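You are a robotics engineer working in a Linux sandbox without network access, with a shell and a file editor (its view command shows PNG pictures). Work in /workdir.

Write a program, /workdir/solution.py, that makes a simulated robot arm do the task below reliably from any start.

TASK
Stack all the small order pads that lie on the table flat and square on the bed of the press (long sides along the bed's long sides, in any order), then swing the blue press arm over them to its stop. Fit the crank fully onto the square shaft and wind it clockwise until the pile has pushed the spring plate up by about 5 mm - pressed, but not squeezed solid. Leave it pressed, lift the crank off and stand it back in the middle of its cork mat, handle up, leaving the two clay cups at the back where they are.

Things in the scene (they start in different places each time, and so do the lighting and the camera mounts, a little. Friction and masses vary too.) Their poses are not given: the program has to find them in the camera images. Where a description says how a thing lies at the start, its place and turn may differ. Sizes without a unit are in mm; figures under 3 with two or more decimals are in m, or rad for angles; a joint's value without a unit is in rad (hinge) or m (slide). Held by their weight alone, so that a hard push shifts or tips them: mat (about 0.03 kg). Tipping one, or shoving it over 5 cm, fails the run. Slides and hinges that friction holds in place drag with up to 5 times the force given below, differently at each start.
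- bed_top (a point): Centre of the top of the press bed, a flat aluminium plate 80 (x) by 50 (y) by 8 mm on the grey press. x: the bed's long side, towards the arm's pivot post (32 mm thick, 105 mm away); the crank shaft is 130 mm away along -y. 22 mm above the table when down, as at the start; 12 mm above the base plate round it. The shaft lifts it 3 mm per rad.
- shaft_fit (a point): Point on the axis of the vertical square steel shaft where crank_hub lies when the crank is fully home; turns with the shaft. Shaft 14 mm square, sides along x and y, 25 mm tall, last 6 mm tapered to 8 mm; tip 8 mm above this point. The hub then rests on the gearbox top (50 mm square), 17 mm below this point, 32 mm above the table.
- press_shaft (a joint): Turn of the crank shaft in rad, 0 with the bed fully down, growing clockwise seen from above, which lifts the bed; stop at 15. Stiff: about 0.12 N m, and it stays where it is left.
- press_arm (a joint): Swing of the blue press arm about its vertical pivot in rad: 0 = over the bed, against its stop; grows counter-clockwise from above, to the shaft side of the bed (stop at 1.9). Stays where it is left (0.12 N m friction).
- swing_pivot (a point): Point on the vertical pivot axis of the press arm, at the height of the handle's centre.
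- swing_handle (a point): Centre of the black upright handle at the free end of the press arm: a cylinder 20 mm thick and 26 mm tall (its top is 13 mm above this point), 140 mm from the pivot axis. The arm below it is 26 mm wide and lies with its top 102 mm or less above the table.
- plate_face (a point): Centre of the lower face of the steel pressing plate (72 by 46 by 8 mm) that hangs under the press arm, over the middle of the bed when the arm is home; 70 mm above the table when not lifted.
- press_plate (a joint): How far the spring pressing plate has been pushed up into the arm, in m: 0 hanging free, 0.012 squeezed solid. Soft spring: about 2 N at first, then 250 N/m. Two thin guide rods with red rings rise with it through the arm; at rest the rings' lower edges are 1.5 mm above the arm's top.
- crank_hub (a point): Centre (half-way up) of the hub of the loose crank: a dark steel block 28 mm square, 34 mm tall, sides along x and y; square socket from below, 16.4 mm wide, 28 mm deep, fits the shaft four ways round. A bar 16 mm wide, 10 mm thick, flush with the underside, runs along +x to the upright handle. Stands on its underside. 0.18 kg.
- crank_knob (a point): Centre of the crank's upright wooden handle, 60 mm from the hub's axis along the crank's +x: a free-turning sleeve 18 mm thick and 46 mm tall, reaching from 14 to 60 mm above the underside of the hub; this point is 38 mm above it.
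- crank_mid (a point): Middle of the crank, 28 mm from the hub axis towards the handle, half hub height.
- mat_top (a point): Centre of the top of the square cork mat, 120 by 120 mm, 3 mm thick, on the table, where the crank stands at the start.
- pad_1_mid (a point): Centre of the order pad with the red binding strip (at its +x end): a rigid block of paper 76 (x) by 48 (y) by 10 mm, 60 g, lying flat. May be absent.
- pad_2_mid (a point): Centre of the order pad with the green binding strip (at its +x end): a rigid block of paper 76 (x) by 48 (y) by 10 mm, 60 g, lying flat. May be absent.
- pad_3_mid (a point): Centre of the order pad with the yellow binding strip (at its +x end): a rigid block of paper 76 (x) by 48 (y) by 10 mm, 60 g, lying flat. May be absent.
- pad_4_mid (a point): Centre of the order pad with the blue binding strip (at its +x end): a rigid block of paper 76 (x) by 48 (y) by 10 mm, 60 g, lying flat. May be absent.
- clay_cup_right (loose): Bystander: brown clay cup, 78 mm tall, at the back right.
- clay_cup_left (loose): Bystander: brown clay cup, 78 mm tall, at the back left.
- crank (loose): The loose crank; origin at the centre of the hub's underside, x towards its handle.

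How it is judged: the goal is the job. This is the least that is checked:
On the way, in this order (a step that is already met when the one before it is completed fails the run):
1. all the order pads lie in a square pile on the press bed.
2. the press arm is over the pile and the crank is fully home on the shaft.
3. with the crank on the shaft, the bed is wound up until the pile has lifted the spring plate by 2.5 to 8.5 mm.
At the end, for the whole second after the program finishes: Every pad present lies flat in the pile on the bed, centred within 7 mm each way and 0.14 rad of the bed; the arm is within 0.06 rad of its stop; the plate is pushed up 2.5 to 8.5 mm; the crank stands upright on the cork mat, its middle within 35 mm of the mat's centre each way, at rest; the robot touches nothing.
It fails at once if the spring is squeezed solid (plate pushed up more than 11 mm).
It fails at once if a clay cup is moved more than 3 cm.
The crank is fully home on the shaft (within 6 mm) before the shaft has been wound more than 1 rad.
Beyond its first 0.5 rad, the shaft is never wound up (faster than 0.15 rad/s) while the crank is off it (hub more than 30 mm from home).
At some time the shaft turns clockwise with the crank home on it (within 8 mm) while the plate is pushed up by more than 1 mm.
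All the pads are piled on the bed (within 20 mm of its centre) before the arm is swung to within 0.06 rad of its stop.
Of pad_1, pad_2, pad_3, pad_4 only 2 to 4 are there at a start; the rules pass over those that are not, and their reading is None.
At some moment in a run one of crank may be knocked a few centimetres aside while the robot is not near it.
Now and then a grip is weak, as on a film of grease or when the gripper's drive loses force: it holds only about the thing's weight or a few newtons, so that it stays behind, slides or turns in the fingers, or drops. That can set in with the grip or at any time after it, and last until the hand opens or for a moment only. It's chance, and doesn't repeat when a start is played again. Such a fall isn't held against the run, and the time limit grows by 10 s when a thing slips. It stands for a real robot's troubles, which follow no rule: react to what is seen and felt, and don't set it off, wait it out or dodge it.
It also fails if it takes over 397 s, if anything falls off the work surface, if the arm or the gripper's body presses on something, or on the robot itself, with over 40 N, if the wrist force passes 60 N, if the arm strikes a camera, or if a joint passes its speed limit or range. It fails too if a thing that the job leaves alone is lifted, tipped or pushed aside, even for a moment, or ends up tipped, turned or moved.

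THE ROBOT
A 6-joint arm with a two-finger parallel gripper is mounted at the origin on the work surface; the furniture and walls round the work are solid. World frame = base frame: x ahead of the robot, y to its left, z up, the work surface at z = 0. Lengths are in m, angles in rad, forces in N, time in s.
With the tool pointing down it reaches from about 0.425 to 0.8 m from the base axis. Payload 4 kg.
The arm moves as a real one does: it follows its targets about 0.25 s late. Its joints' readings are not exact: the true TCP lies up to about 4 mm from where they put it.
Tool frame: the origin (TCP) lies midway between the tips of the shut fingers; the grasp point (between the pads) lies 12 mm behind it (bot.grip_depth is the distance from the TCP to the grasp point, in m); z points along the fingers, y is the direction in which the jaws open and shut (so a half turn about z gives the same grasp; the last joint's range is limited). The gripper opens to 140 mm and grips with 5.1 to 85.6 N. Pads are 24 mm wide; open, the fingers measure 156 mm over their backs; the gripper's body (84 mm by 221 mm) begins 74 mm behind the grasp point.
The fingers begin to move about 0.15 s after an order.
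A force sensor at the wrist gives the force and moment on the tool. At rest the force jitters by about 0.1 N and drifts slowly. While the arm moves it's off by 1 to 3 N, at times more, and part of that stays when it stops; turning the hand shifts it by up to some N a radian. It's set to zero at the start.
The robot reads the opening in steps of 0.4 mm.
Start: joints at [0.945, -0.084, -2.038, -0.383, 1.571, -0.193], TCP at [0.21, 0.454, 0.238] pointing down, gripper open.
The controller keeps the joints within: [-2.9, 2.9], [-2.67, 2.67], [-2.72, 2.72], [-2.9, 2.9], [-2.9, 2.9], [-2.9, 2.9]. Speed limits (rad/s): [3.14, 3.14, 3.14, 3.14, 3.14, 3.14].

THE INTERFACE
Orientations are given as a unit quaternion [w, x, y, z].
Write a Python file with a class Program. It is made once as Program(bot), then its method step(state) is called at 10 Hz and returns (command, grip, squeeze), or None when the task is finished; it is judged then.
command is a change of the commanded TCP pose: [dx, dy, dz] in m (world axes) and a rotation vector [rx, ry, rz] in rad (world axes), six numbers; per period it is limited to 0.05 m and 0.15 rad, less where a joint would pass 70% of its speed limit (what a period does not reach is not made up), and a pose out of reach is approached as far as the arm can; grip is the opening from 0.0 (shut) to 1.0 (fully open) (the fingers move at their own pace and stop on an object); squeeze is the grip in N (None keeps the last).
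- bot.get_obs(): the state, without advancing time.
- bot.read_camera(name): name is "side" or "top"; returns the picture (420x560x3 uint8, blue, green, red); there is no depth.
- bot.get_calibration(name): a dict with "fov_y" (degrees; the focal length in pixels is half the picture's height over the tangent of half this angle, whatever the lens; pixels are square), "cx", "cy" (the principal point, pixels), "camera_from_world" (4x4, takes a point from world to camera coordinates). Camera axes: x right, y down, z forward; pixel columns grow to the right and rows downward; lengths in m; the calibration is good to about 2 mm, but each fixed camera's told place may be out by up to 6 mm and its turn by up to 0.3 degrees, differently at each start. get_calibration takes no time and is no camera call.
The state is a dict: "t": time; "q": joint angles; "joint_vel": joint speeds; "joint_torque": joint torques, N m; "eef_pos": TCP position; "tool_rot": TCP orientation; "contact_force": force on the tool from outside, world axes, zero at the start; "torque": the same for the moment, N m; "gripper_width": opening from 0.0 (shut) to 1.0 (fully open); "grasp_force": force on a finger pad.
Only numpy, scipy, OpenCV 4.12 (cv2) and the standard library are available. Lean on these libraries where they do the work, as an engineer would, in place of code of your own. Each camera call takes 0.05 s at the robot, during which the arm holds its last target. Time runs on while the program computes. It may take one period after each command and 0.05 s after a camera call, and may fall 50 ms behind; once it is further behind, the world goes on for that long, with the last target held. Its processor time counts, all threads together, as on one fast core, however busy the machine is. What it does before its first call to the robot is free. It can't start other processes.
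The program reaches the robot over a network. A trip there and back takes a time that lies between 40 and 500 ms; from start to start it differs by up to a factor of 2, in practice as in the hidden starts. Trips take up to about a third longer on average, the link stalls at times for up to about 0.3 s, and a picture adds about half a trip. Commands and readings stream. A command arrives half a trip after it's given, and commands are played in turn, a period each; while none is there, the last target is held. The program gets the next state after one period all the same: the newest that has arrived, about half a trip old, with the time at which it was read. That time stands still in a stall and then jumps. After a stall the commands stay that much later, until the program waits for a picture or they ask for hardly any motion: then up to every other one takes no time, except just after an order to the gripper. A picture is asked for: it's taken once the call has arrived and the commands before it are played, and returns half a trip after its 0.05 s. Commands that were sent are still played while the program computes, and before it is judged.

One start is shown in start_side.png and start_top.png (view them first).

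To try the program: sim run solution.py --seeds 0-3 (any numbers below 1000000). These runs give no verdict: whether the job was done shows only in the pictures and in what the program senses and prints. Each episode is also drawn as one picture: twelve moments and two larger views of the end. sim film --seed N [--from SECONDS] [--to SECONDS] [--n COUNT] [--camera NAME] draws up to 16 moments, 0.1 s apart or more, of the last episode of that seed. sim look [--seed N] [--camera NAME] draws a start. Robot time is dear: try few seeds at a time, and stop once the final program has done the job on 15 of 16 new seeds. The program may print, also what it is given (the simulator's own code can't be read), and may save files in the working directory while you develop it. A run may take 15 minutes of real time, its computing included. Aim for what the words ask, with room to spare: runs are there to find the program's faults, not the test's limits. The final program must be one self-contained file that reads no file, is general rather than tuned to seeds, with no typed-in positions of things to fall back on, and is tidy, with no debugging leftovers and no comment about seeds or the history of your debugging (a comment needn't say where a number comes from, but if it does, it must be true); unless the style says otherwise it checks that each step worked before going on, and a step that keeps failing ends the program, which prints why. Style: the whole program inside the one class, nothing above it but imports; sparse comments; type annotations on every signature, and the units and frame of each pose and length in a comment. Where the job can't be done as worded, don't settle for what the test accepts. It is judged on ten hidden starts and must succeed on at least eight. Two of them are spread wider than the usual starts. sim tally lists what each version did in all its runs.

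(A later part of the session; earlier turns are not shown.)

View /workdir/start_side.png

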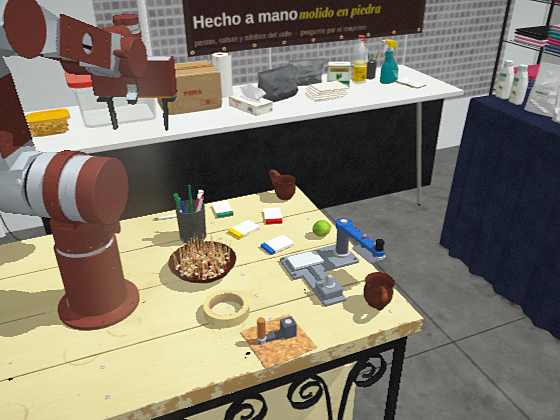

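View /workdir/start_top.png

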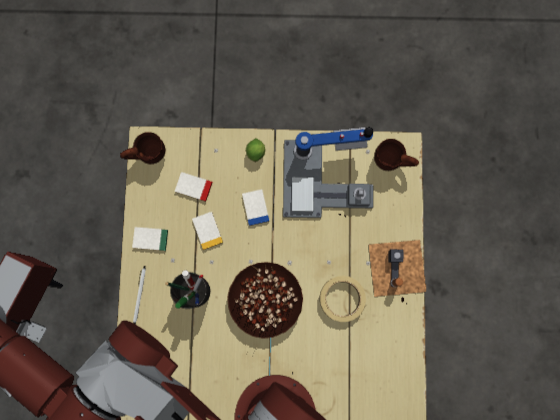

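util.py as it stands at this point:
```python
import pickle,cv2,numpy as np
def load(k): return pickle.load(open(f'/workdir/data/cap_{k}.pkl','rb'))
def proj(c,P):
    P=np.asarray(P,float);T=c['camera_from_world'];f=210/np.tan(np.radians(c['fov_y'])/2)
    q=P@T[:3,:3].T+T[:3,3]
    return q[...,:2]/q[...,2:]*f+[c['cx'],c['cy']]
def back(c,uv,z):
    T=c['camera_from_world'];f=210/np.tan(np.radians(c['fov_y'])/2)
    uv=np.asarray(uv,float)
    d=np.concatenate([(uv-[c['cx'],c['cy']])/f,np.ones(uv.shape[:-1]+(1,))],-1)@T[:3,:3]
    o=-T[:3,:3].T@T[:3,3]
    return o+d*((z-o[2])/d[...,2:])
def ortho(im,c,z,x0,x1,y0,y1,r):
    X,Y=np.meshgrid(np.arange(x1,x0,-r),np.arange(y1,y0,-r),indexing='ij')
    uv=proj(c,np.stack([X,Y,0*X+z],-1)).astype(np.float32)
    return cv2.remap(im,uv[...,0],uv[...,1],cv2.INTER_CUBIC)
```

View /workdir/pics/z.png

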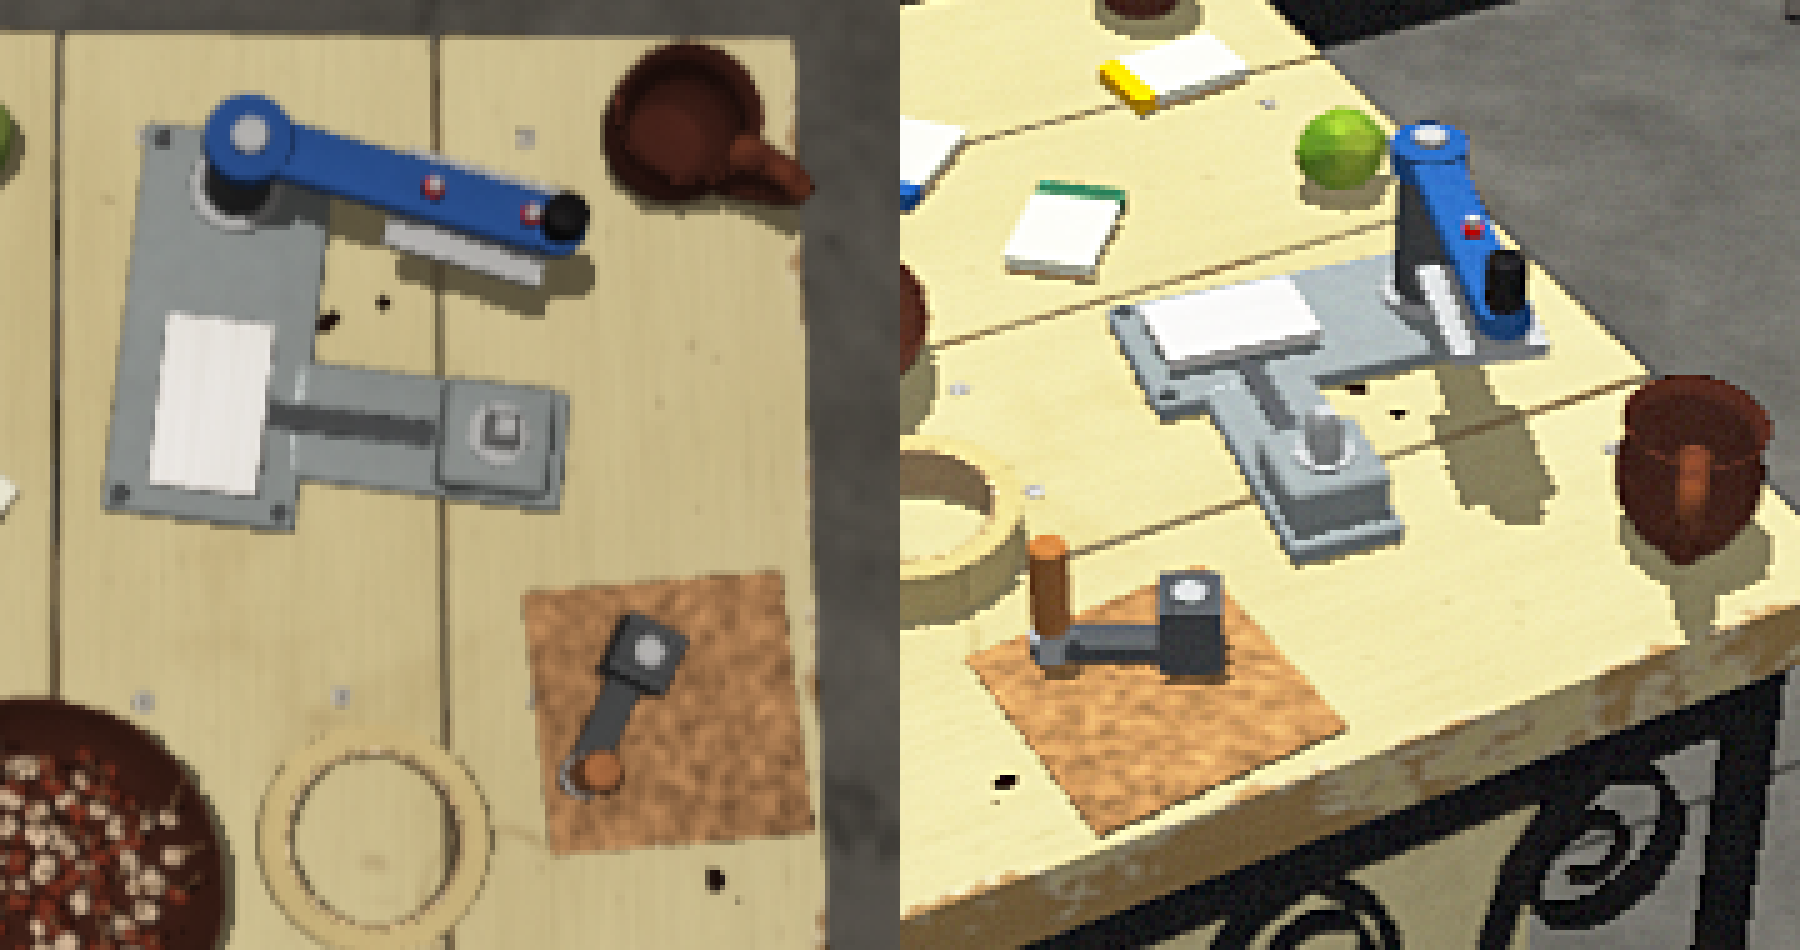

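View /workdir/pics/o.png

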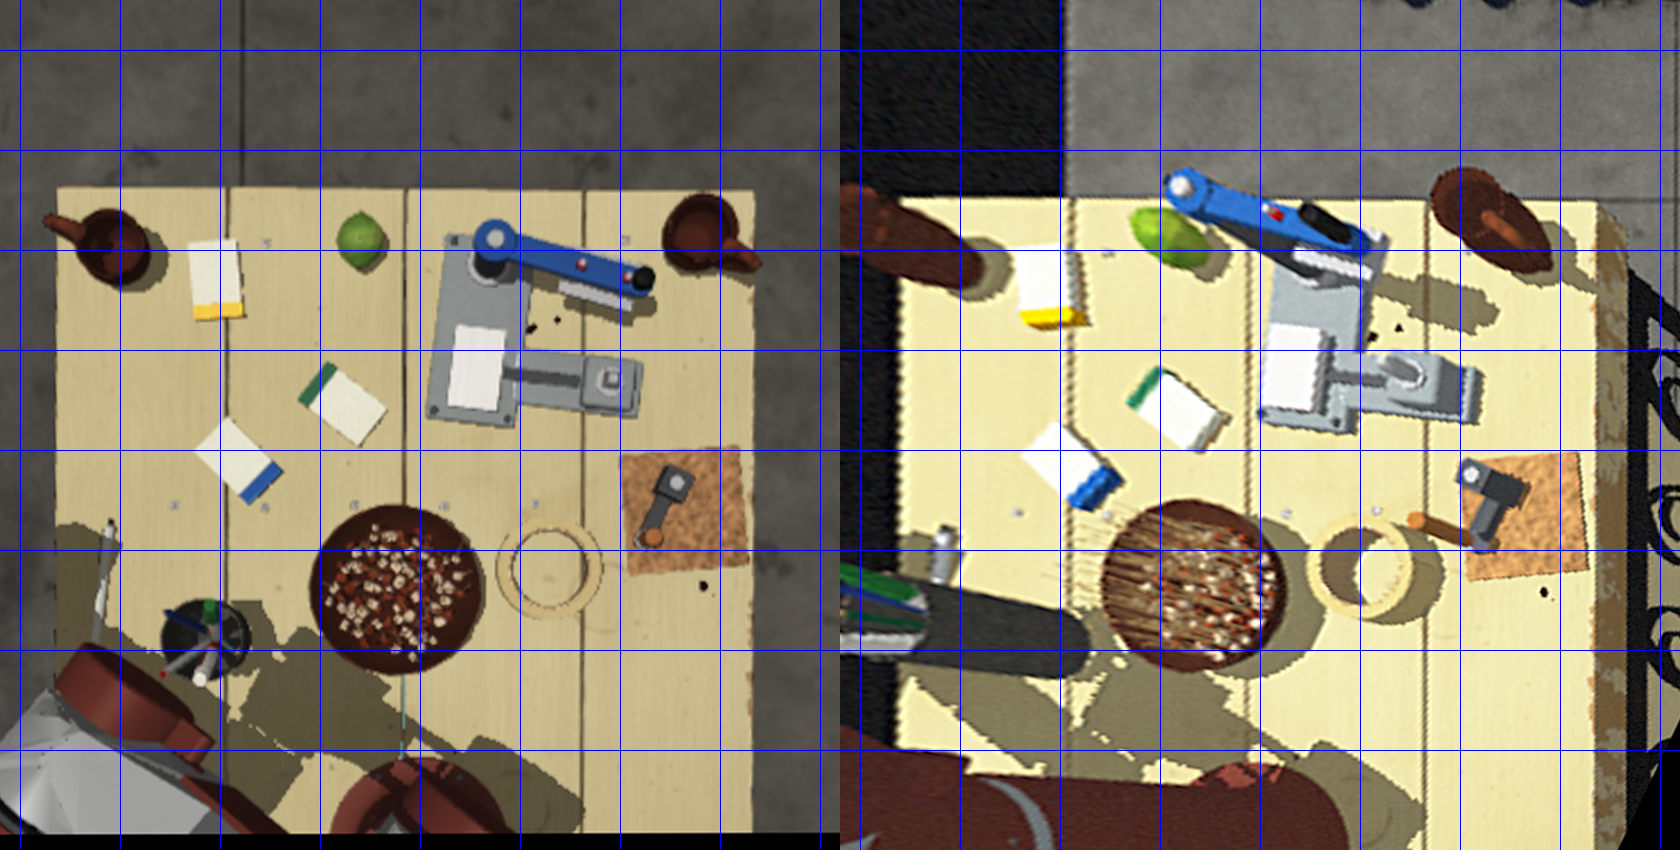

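```bash
cd /workdir; python3 - <<'E'
from util import *
rows=[];r2=[]
for k in range(12):
    d=load(k);im=np.mean(d['top'],0).astype(np.float32)
    o=ortho(im,d['ctop'],0.01,0.15,0.7,-.38,.40,.002).clip(1,255)
    tb=np.median(o[40:200,30:360].reshape(-1,3),0)
    print(k,tb,np.percentile(o.reshape(-1,3),99.5,axis=0))
    L=np.log(o+8);t=np.log(tb+8)
    yb=(L[...,1]+L[...,2])/2-L[...,0]; y0=(t[1]+t[2])/2-t[0]
    rg=L[...,2]-L[...,1]-(t[2]-t[1])
    rows.append(np.clip(yb/y0*100+40,0,255));r2.append(np.clip(rg*300+128,0,255))
f=lambda r:np.vstack([np.hstack(r[i:i+4]) for i in(0,4,8)])
cv2.imwrite('pics/a.png',np.vstack([f(rows),f(r2)]))
ims=[]
for k in range(12):
    d=load(k)
    ims.append(cv2.resize(d['top'][0][150:240,320:410],None,fx=5,fy=5,interpolation=cv2.INTER_CUBIC))
cv2.imwrite('pics/b.png',f(ims))
E
```

View /workdir/pics/a.png

View /workdir/pics/b.png

```text
0 [136.01938 182.45938 198.42479] [222.0196  228.95572 232.38832]
1 [119.59221 169.2698  188.21777] [179.45268 197.15955 206.49234]
2 [139.69063 189.6471  207.29501] [198.04497 210.99118 217.93864]
3 [134.63823 178.01608 194.52563] [212.92471 223.12955 225.06088]
4 [154.79132 206.24478 206.34848] [209.039   211.72647 211.09073]
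5 [143.90317 197.35298 198.21417] [206.2137  204.55365 203.55524]
6 [128.57529 171.03488 175.7706 ] [171.03174 175.44115 179.3627 ]
7 [117.80644 160.82916 176.65091] [179.69115 181.29752 184.43327]
8 [146.47375 204.3305  206.     ] [220.      213.39932 210.7882 ]
9 [140.83788 190.50055 206.78989] [205.0171 207.3061 211.9622]
10 [135.52557 183.33565 202.9389 ] [216.57675 219.90228 225.85612]
11 [131.60587 177.11125 194.09727] [194.70082 214.99814 218.71849]
[ WARN:0@0.965] global loadsave.cpp:1063 imwrite_ Unsupported depth image for selected encoder is fallbacked to CV_8U.
```

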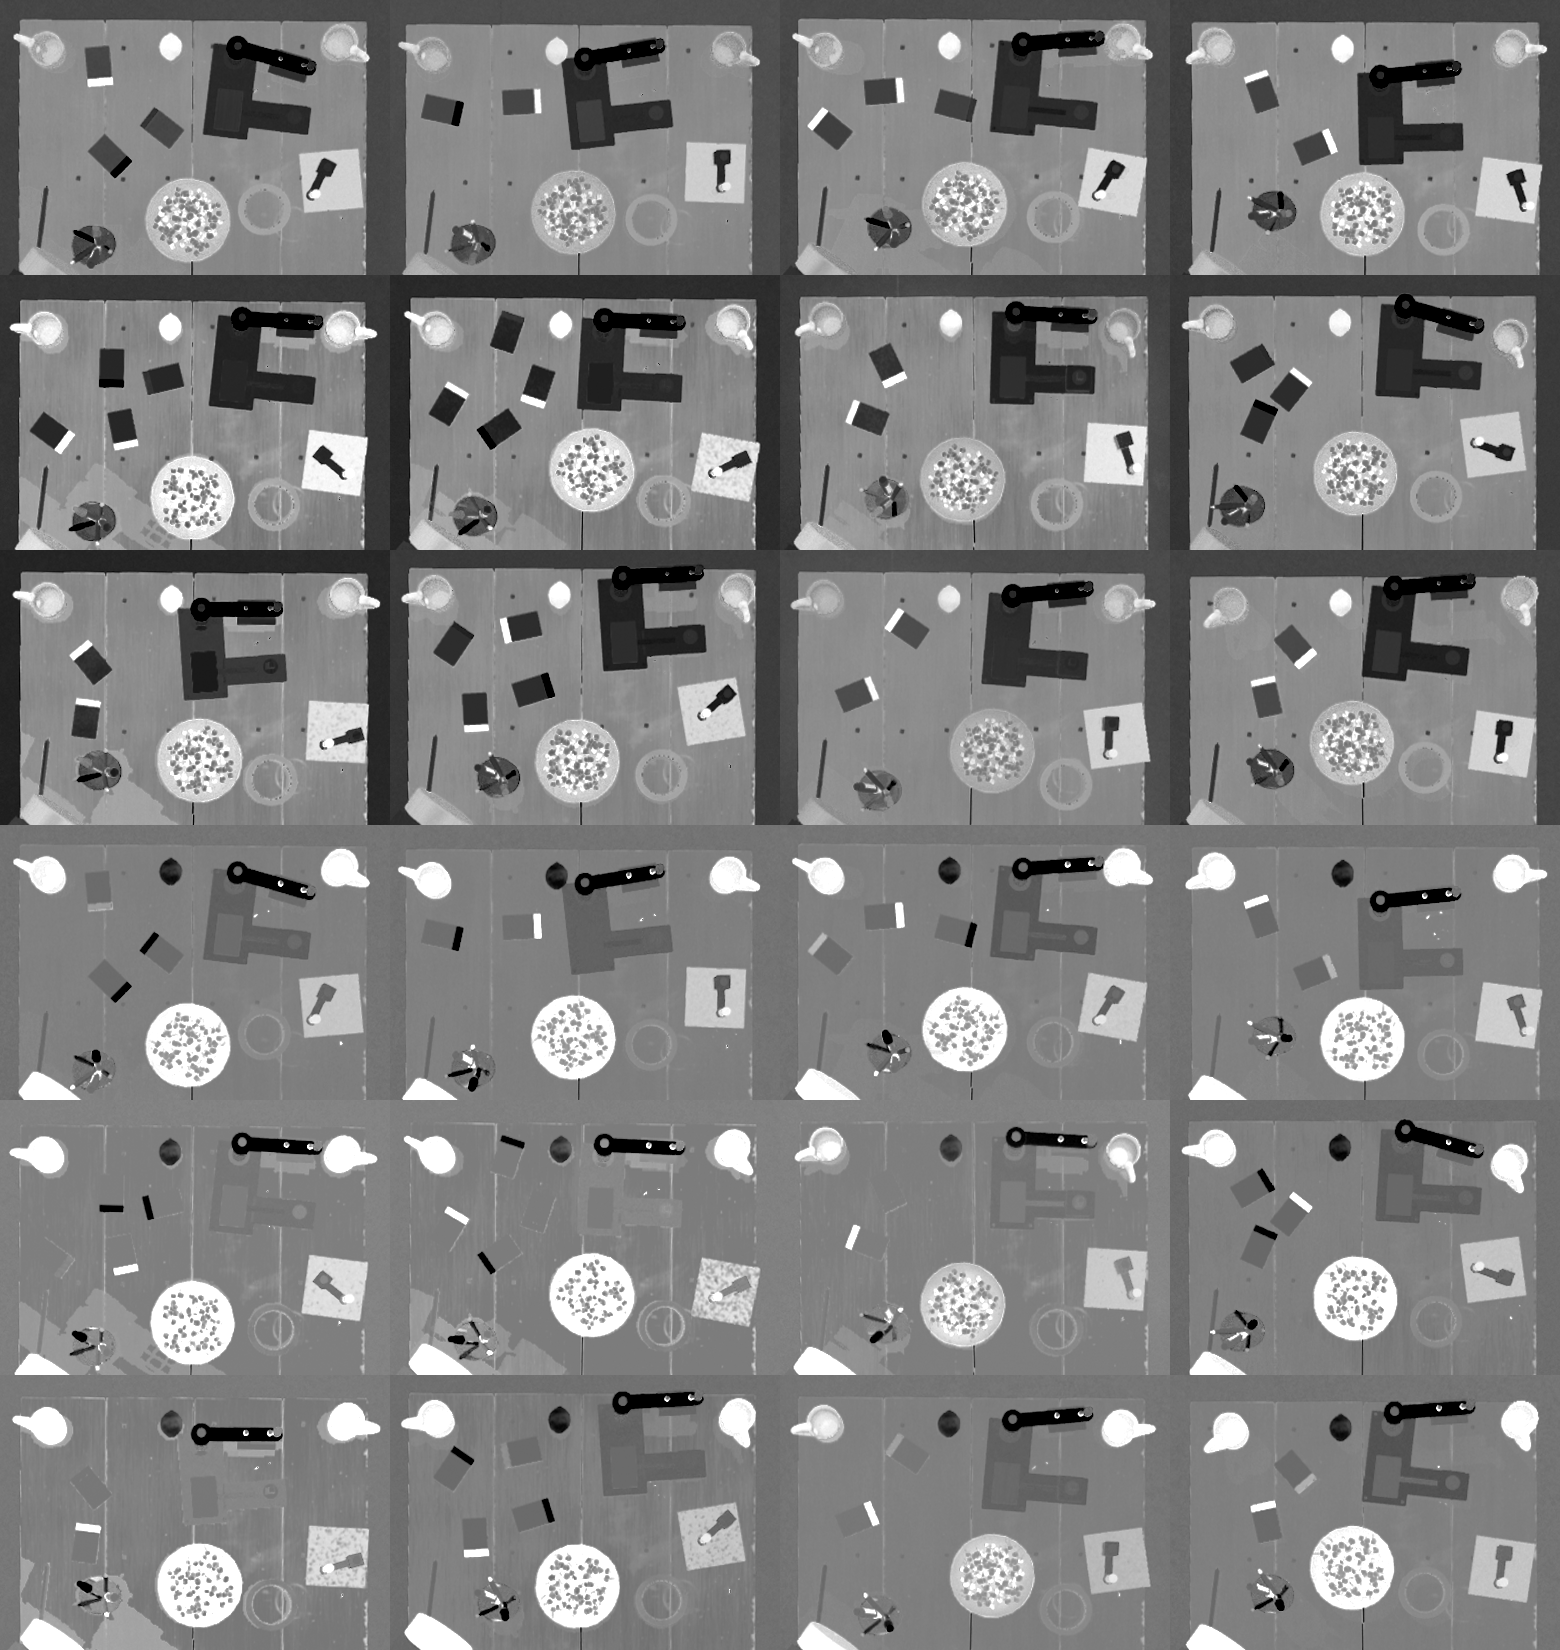

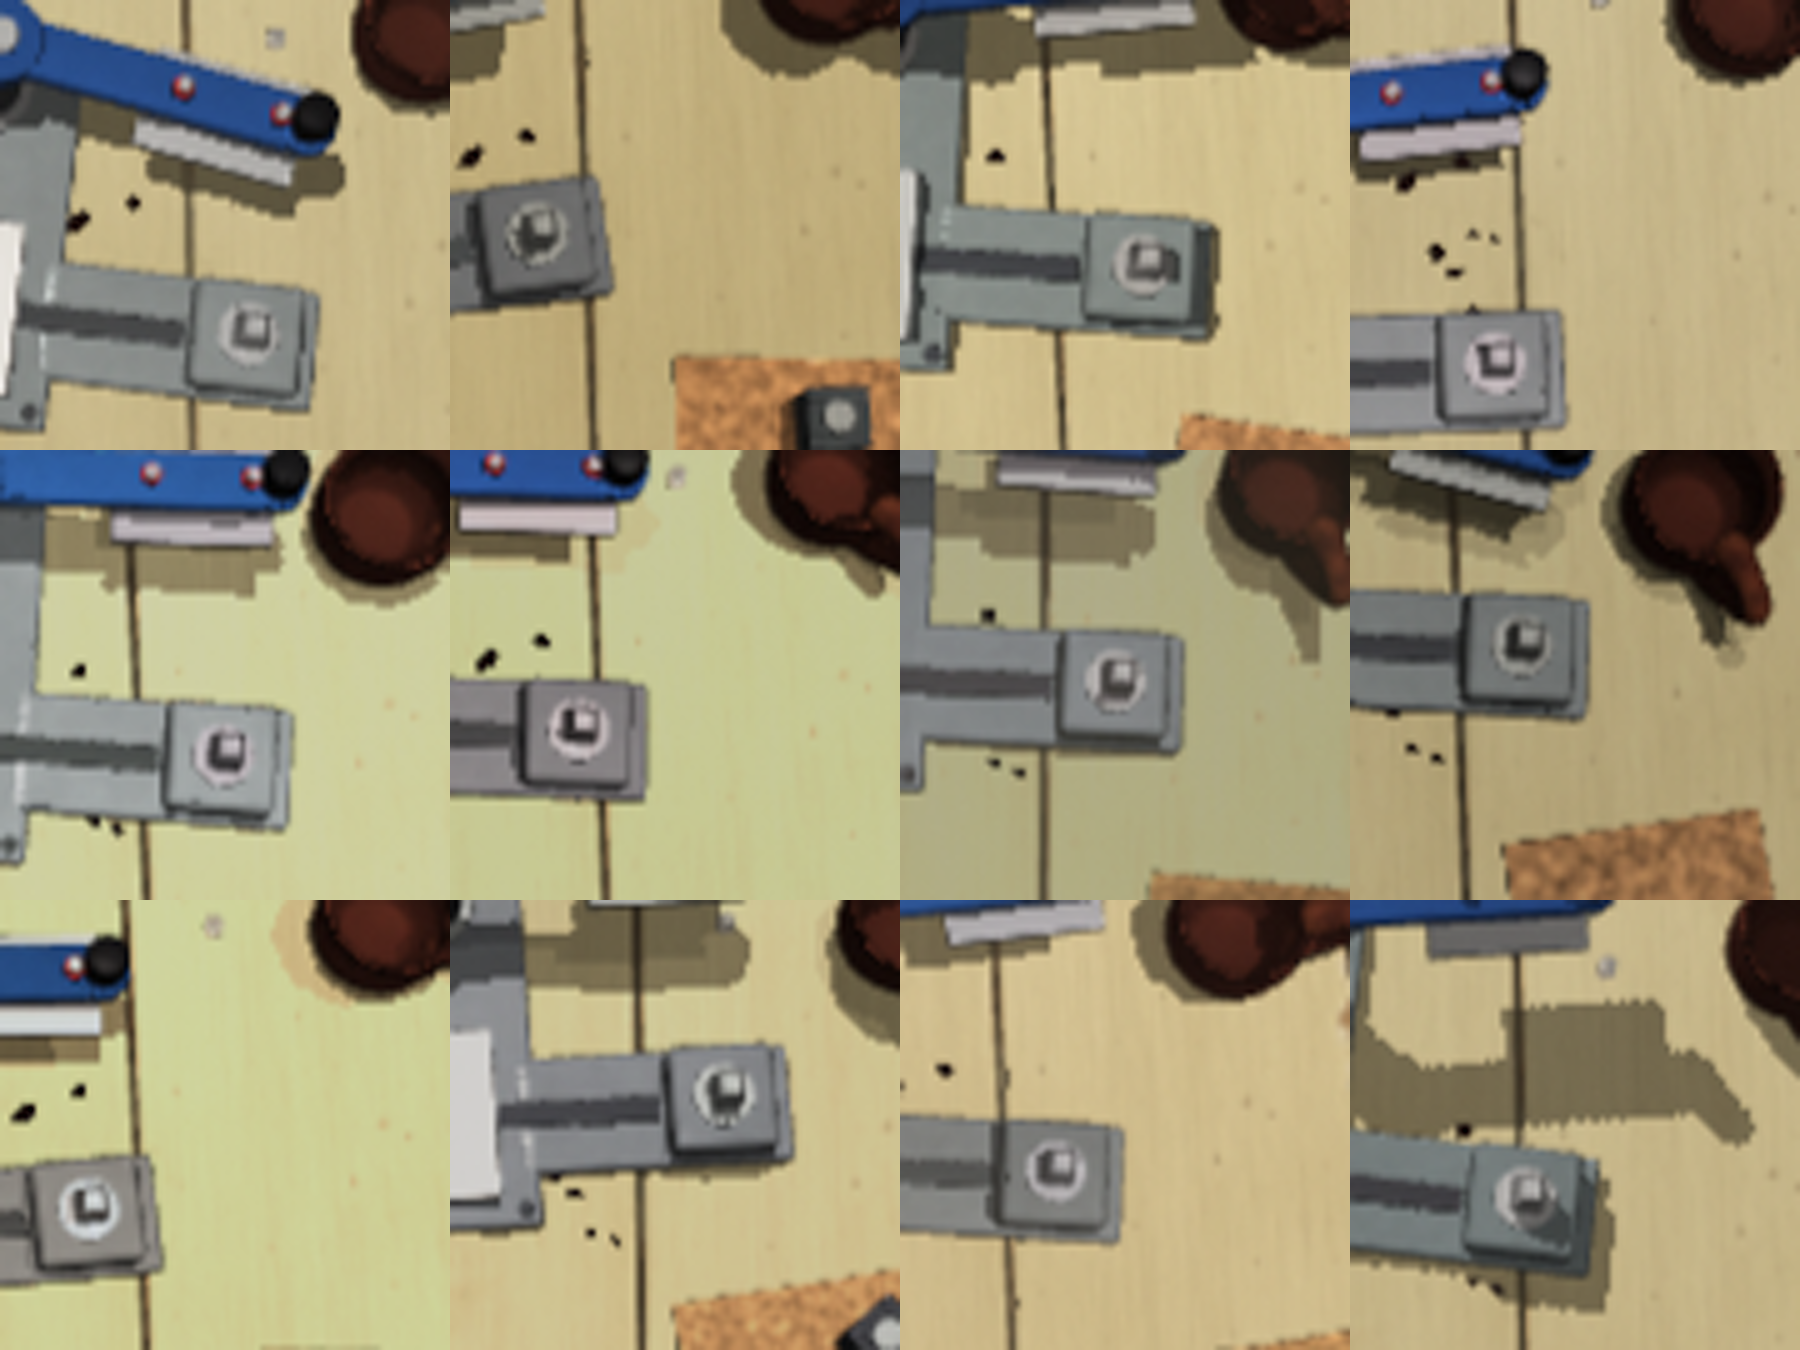

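```bash
cd /workdir; cat > geo.py <<'E'
from util import *
from scipy import optimize,ndimage
def place(p,P):
    c,s=np.cos(p[2]),np.sin(p[2]);P=np.asarray(P,float)
    return np.stack([p[0]+c*P[...,0]-s*P[...,1],p[1]+s*P[...,0]+c*P[...,1],P[...,2]],-1)
def rect(a,b,z,dl):
    I=[];O=[]
    for t in np.linspace(-.85,.85,20):
        for s in(-1,1):
            I+=[(s*(a-dl),t*b,z),(t*a,s*(b-dl),z)];O+=[(s*(a+dl),t*b,z),(t*a,s*(b+dl),z)]
    return np.array(I),np.array(O)
def samp(m,c,P):
    uv=proj(c,P);return ndimage.map_coordinates(m,[uv[...,1],uv[...,0]],order=1)
G=[(312,211),(280,204),(303,200),(292,226),(306,205),(289,205),(306,194),(297,187),(281,218),(318,193),(295,202),(298,204)]
I,O=rect(.04,.025,.022,.0015)
poses=[]
for k in range(12):
    d=load(k);g=np.mean(d['top'],0).mean(2);c=d['ctop']
    p=back(c,G[k],.022)
    f=lambda q:-(samp(g,c,place(q,I))-samp(g,c,place(q,O))).mean()
    r=min((optimize.minimize(f,[p[0],p[1],a],method='Nelder-Mead',options=dict(initial_simplex=np.array([p[0],p[1],a])+np.vstack([np.zeros(3),np.diag([.003,.003,.05])]),xatol=1e-5)) for a in(-.1,0,.1)),key=lambda r:r.fun)
    poses.append(r.x);print(k,r.x.round(4),r.fun)
np.save('data/poses.npy',poses)
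out=[]
for z in(.01,.032,.102):
    X,Y=np.meshgrid(np.arange(.16,-.08,-.0004),np.arange(.06,-.18,-.0004),indexing='ij');acc=0
    for k in range(12):
        d=load(k);uv=proj(d['ctop'],place(poses[k],np.stack([X,Y,0*X+z],-1))).astype(np.float32)
        acc=acc+cv2.remap(np.mean(d['top'],0).astype(np.float32),uv[...,0],uv[...,1],cv2.INTER_CUBIC)/12
    im=acc.clip(0,255).astype(np.uint8)
    for i in range(0,600,50):
        im[i,::4]=(0,0,255);im[::4,i]=(0,0,255)
    out.append(im)
cv2.imwrite('pics/a.png',np.hstack(out))
E
python3 geo.py
```

View /workdir/pics/a.png

```text
0 [ 0.479  -0.0549 -0.1185] -69.86050854951088
1 [ 4.576e-01 -1.000e-04  1.061e-01] -62.9240552421068
2 [ 0.4865 -0.0528 -0.0653] -19.879253592409494
3 [ 0.4243 -0.0207  0.0341] -58.62680015074741
4 [ 0.4869 -0.0658 -0.111 ] -40.63912934929285
5 [ 0.4826 -0.02   -0.0195] -63.137351676211416
6 [ 0.4954 -0.0645 -0.0329] -38.37675667752511
7 [ 0.5093 -0.0576 -0.0774] -55.73545595968581
8 [ 0.4549 -0.0075  0.0677] -62.499164771771724
9 [ 0.5138 -0.0668  0.064 ] -61.225099404355866
10 [ 0.4819 -0.0507 -0.0786] -72.7115264241254
11 [ 0.4956 -0.0321 -0.114 ] -70.53673705541264
```

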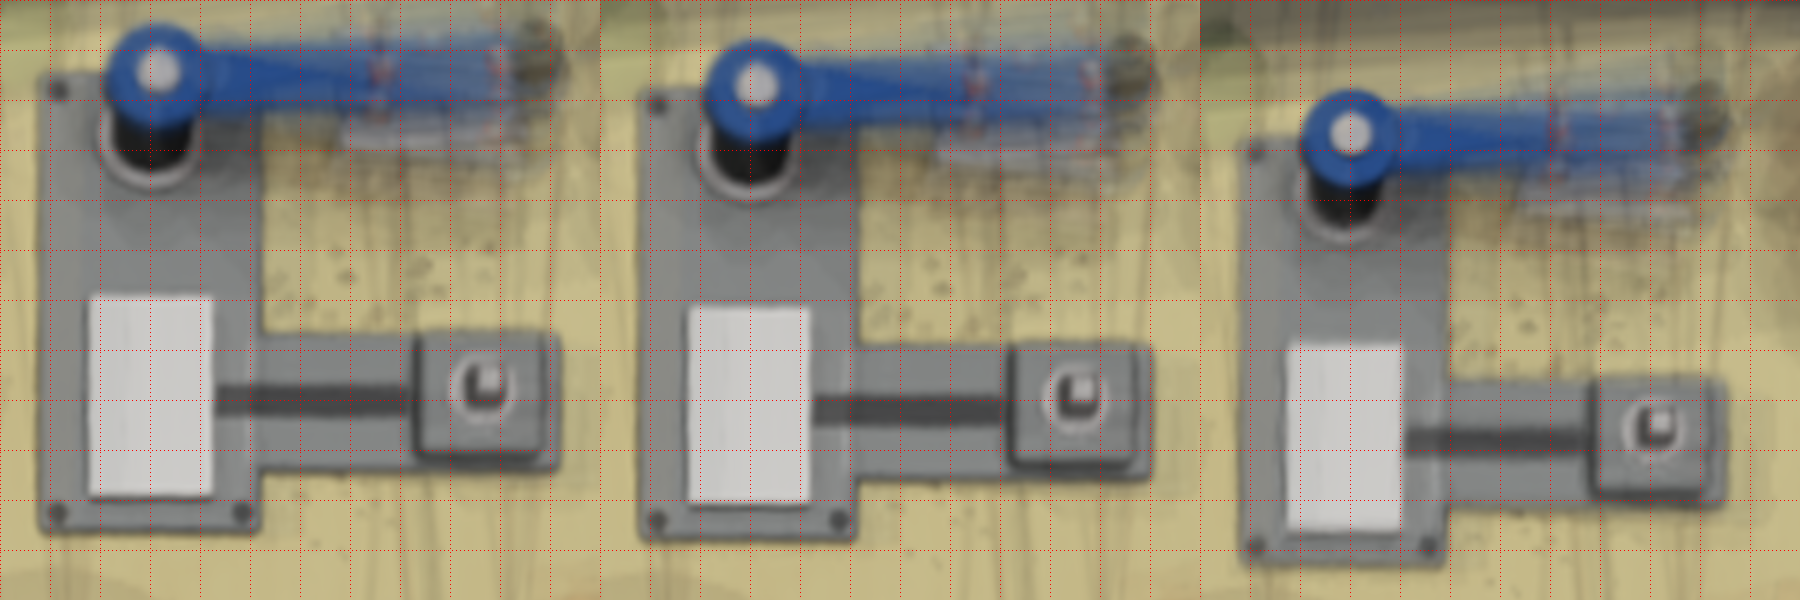

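```bash
cd /workdir; python3 - <<'E'
from util import *
from scipy import optimize
poses=np.load('data/poses.npy')
# zoomed pads/crank, and colour samples
ims=[]
for k in (0,4,6,10):
    d=load(k)
    ims.append(ortho(d['top'][0],d['ctop'],.01,.33,.65,0,.32,.0007))
r=np.hstack(ims)
ims=[]
for k in (0,4,6,10):
    d=load(k)
    ims.append(ortho(d['top'][0],d['ctop'],.037,.27,.43,-.35,-.19,.00035))
r2=np.hstack(ims)
ims=[]
for k in (0,4,6,10):
    d=load(k)
    im=cv2.resize(d['side'][0][140:292,130:282],(458,458),interpolation=cv2.INTER_CUBIC)
    ims.append(im)
cv2.imwrite('pics/a.png',np.vstack([r[:,:1828],r2[:,:1828],np.hstack(ims)[:,:1828]]))
E
```

View /workdir/pics/a.png

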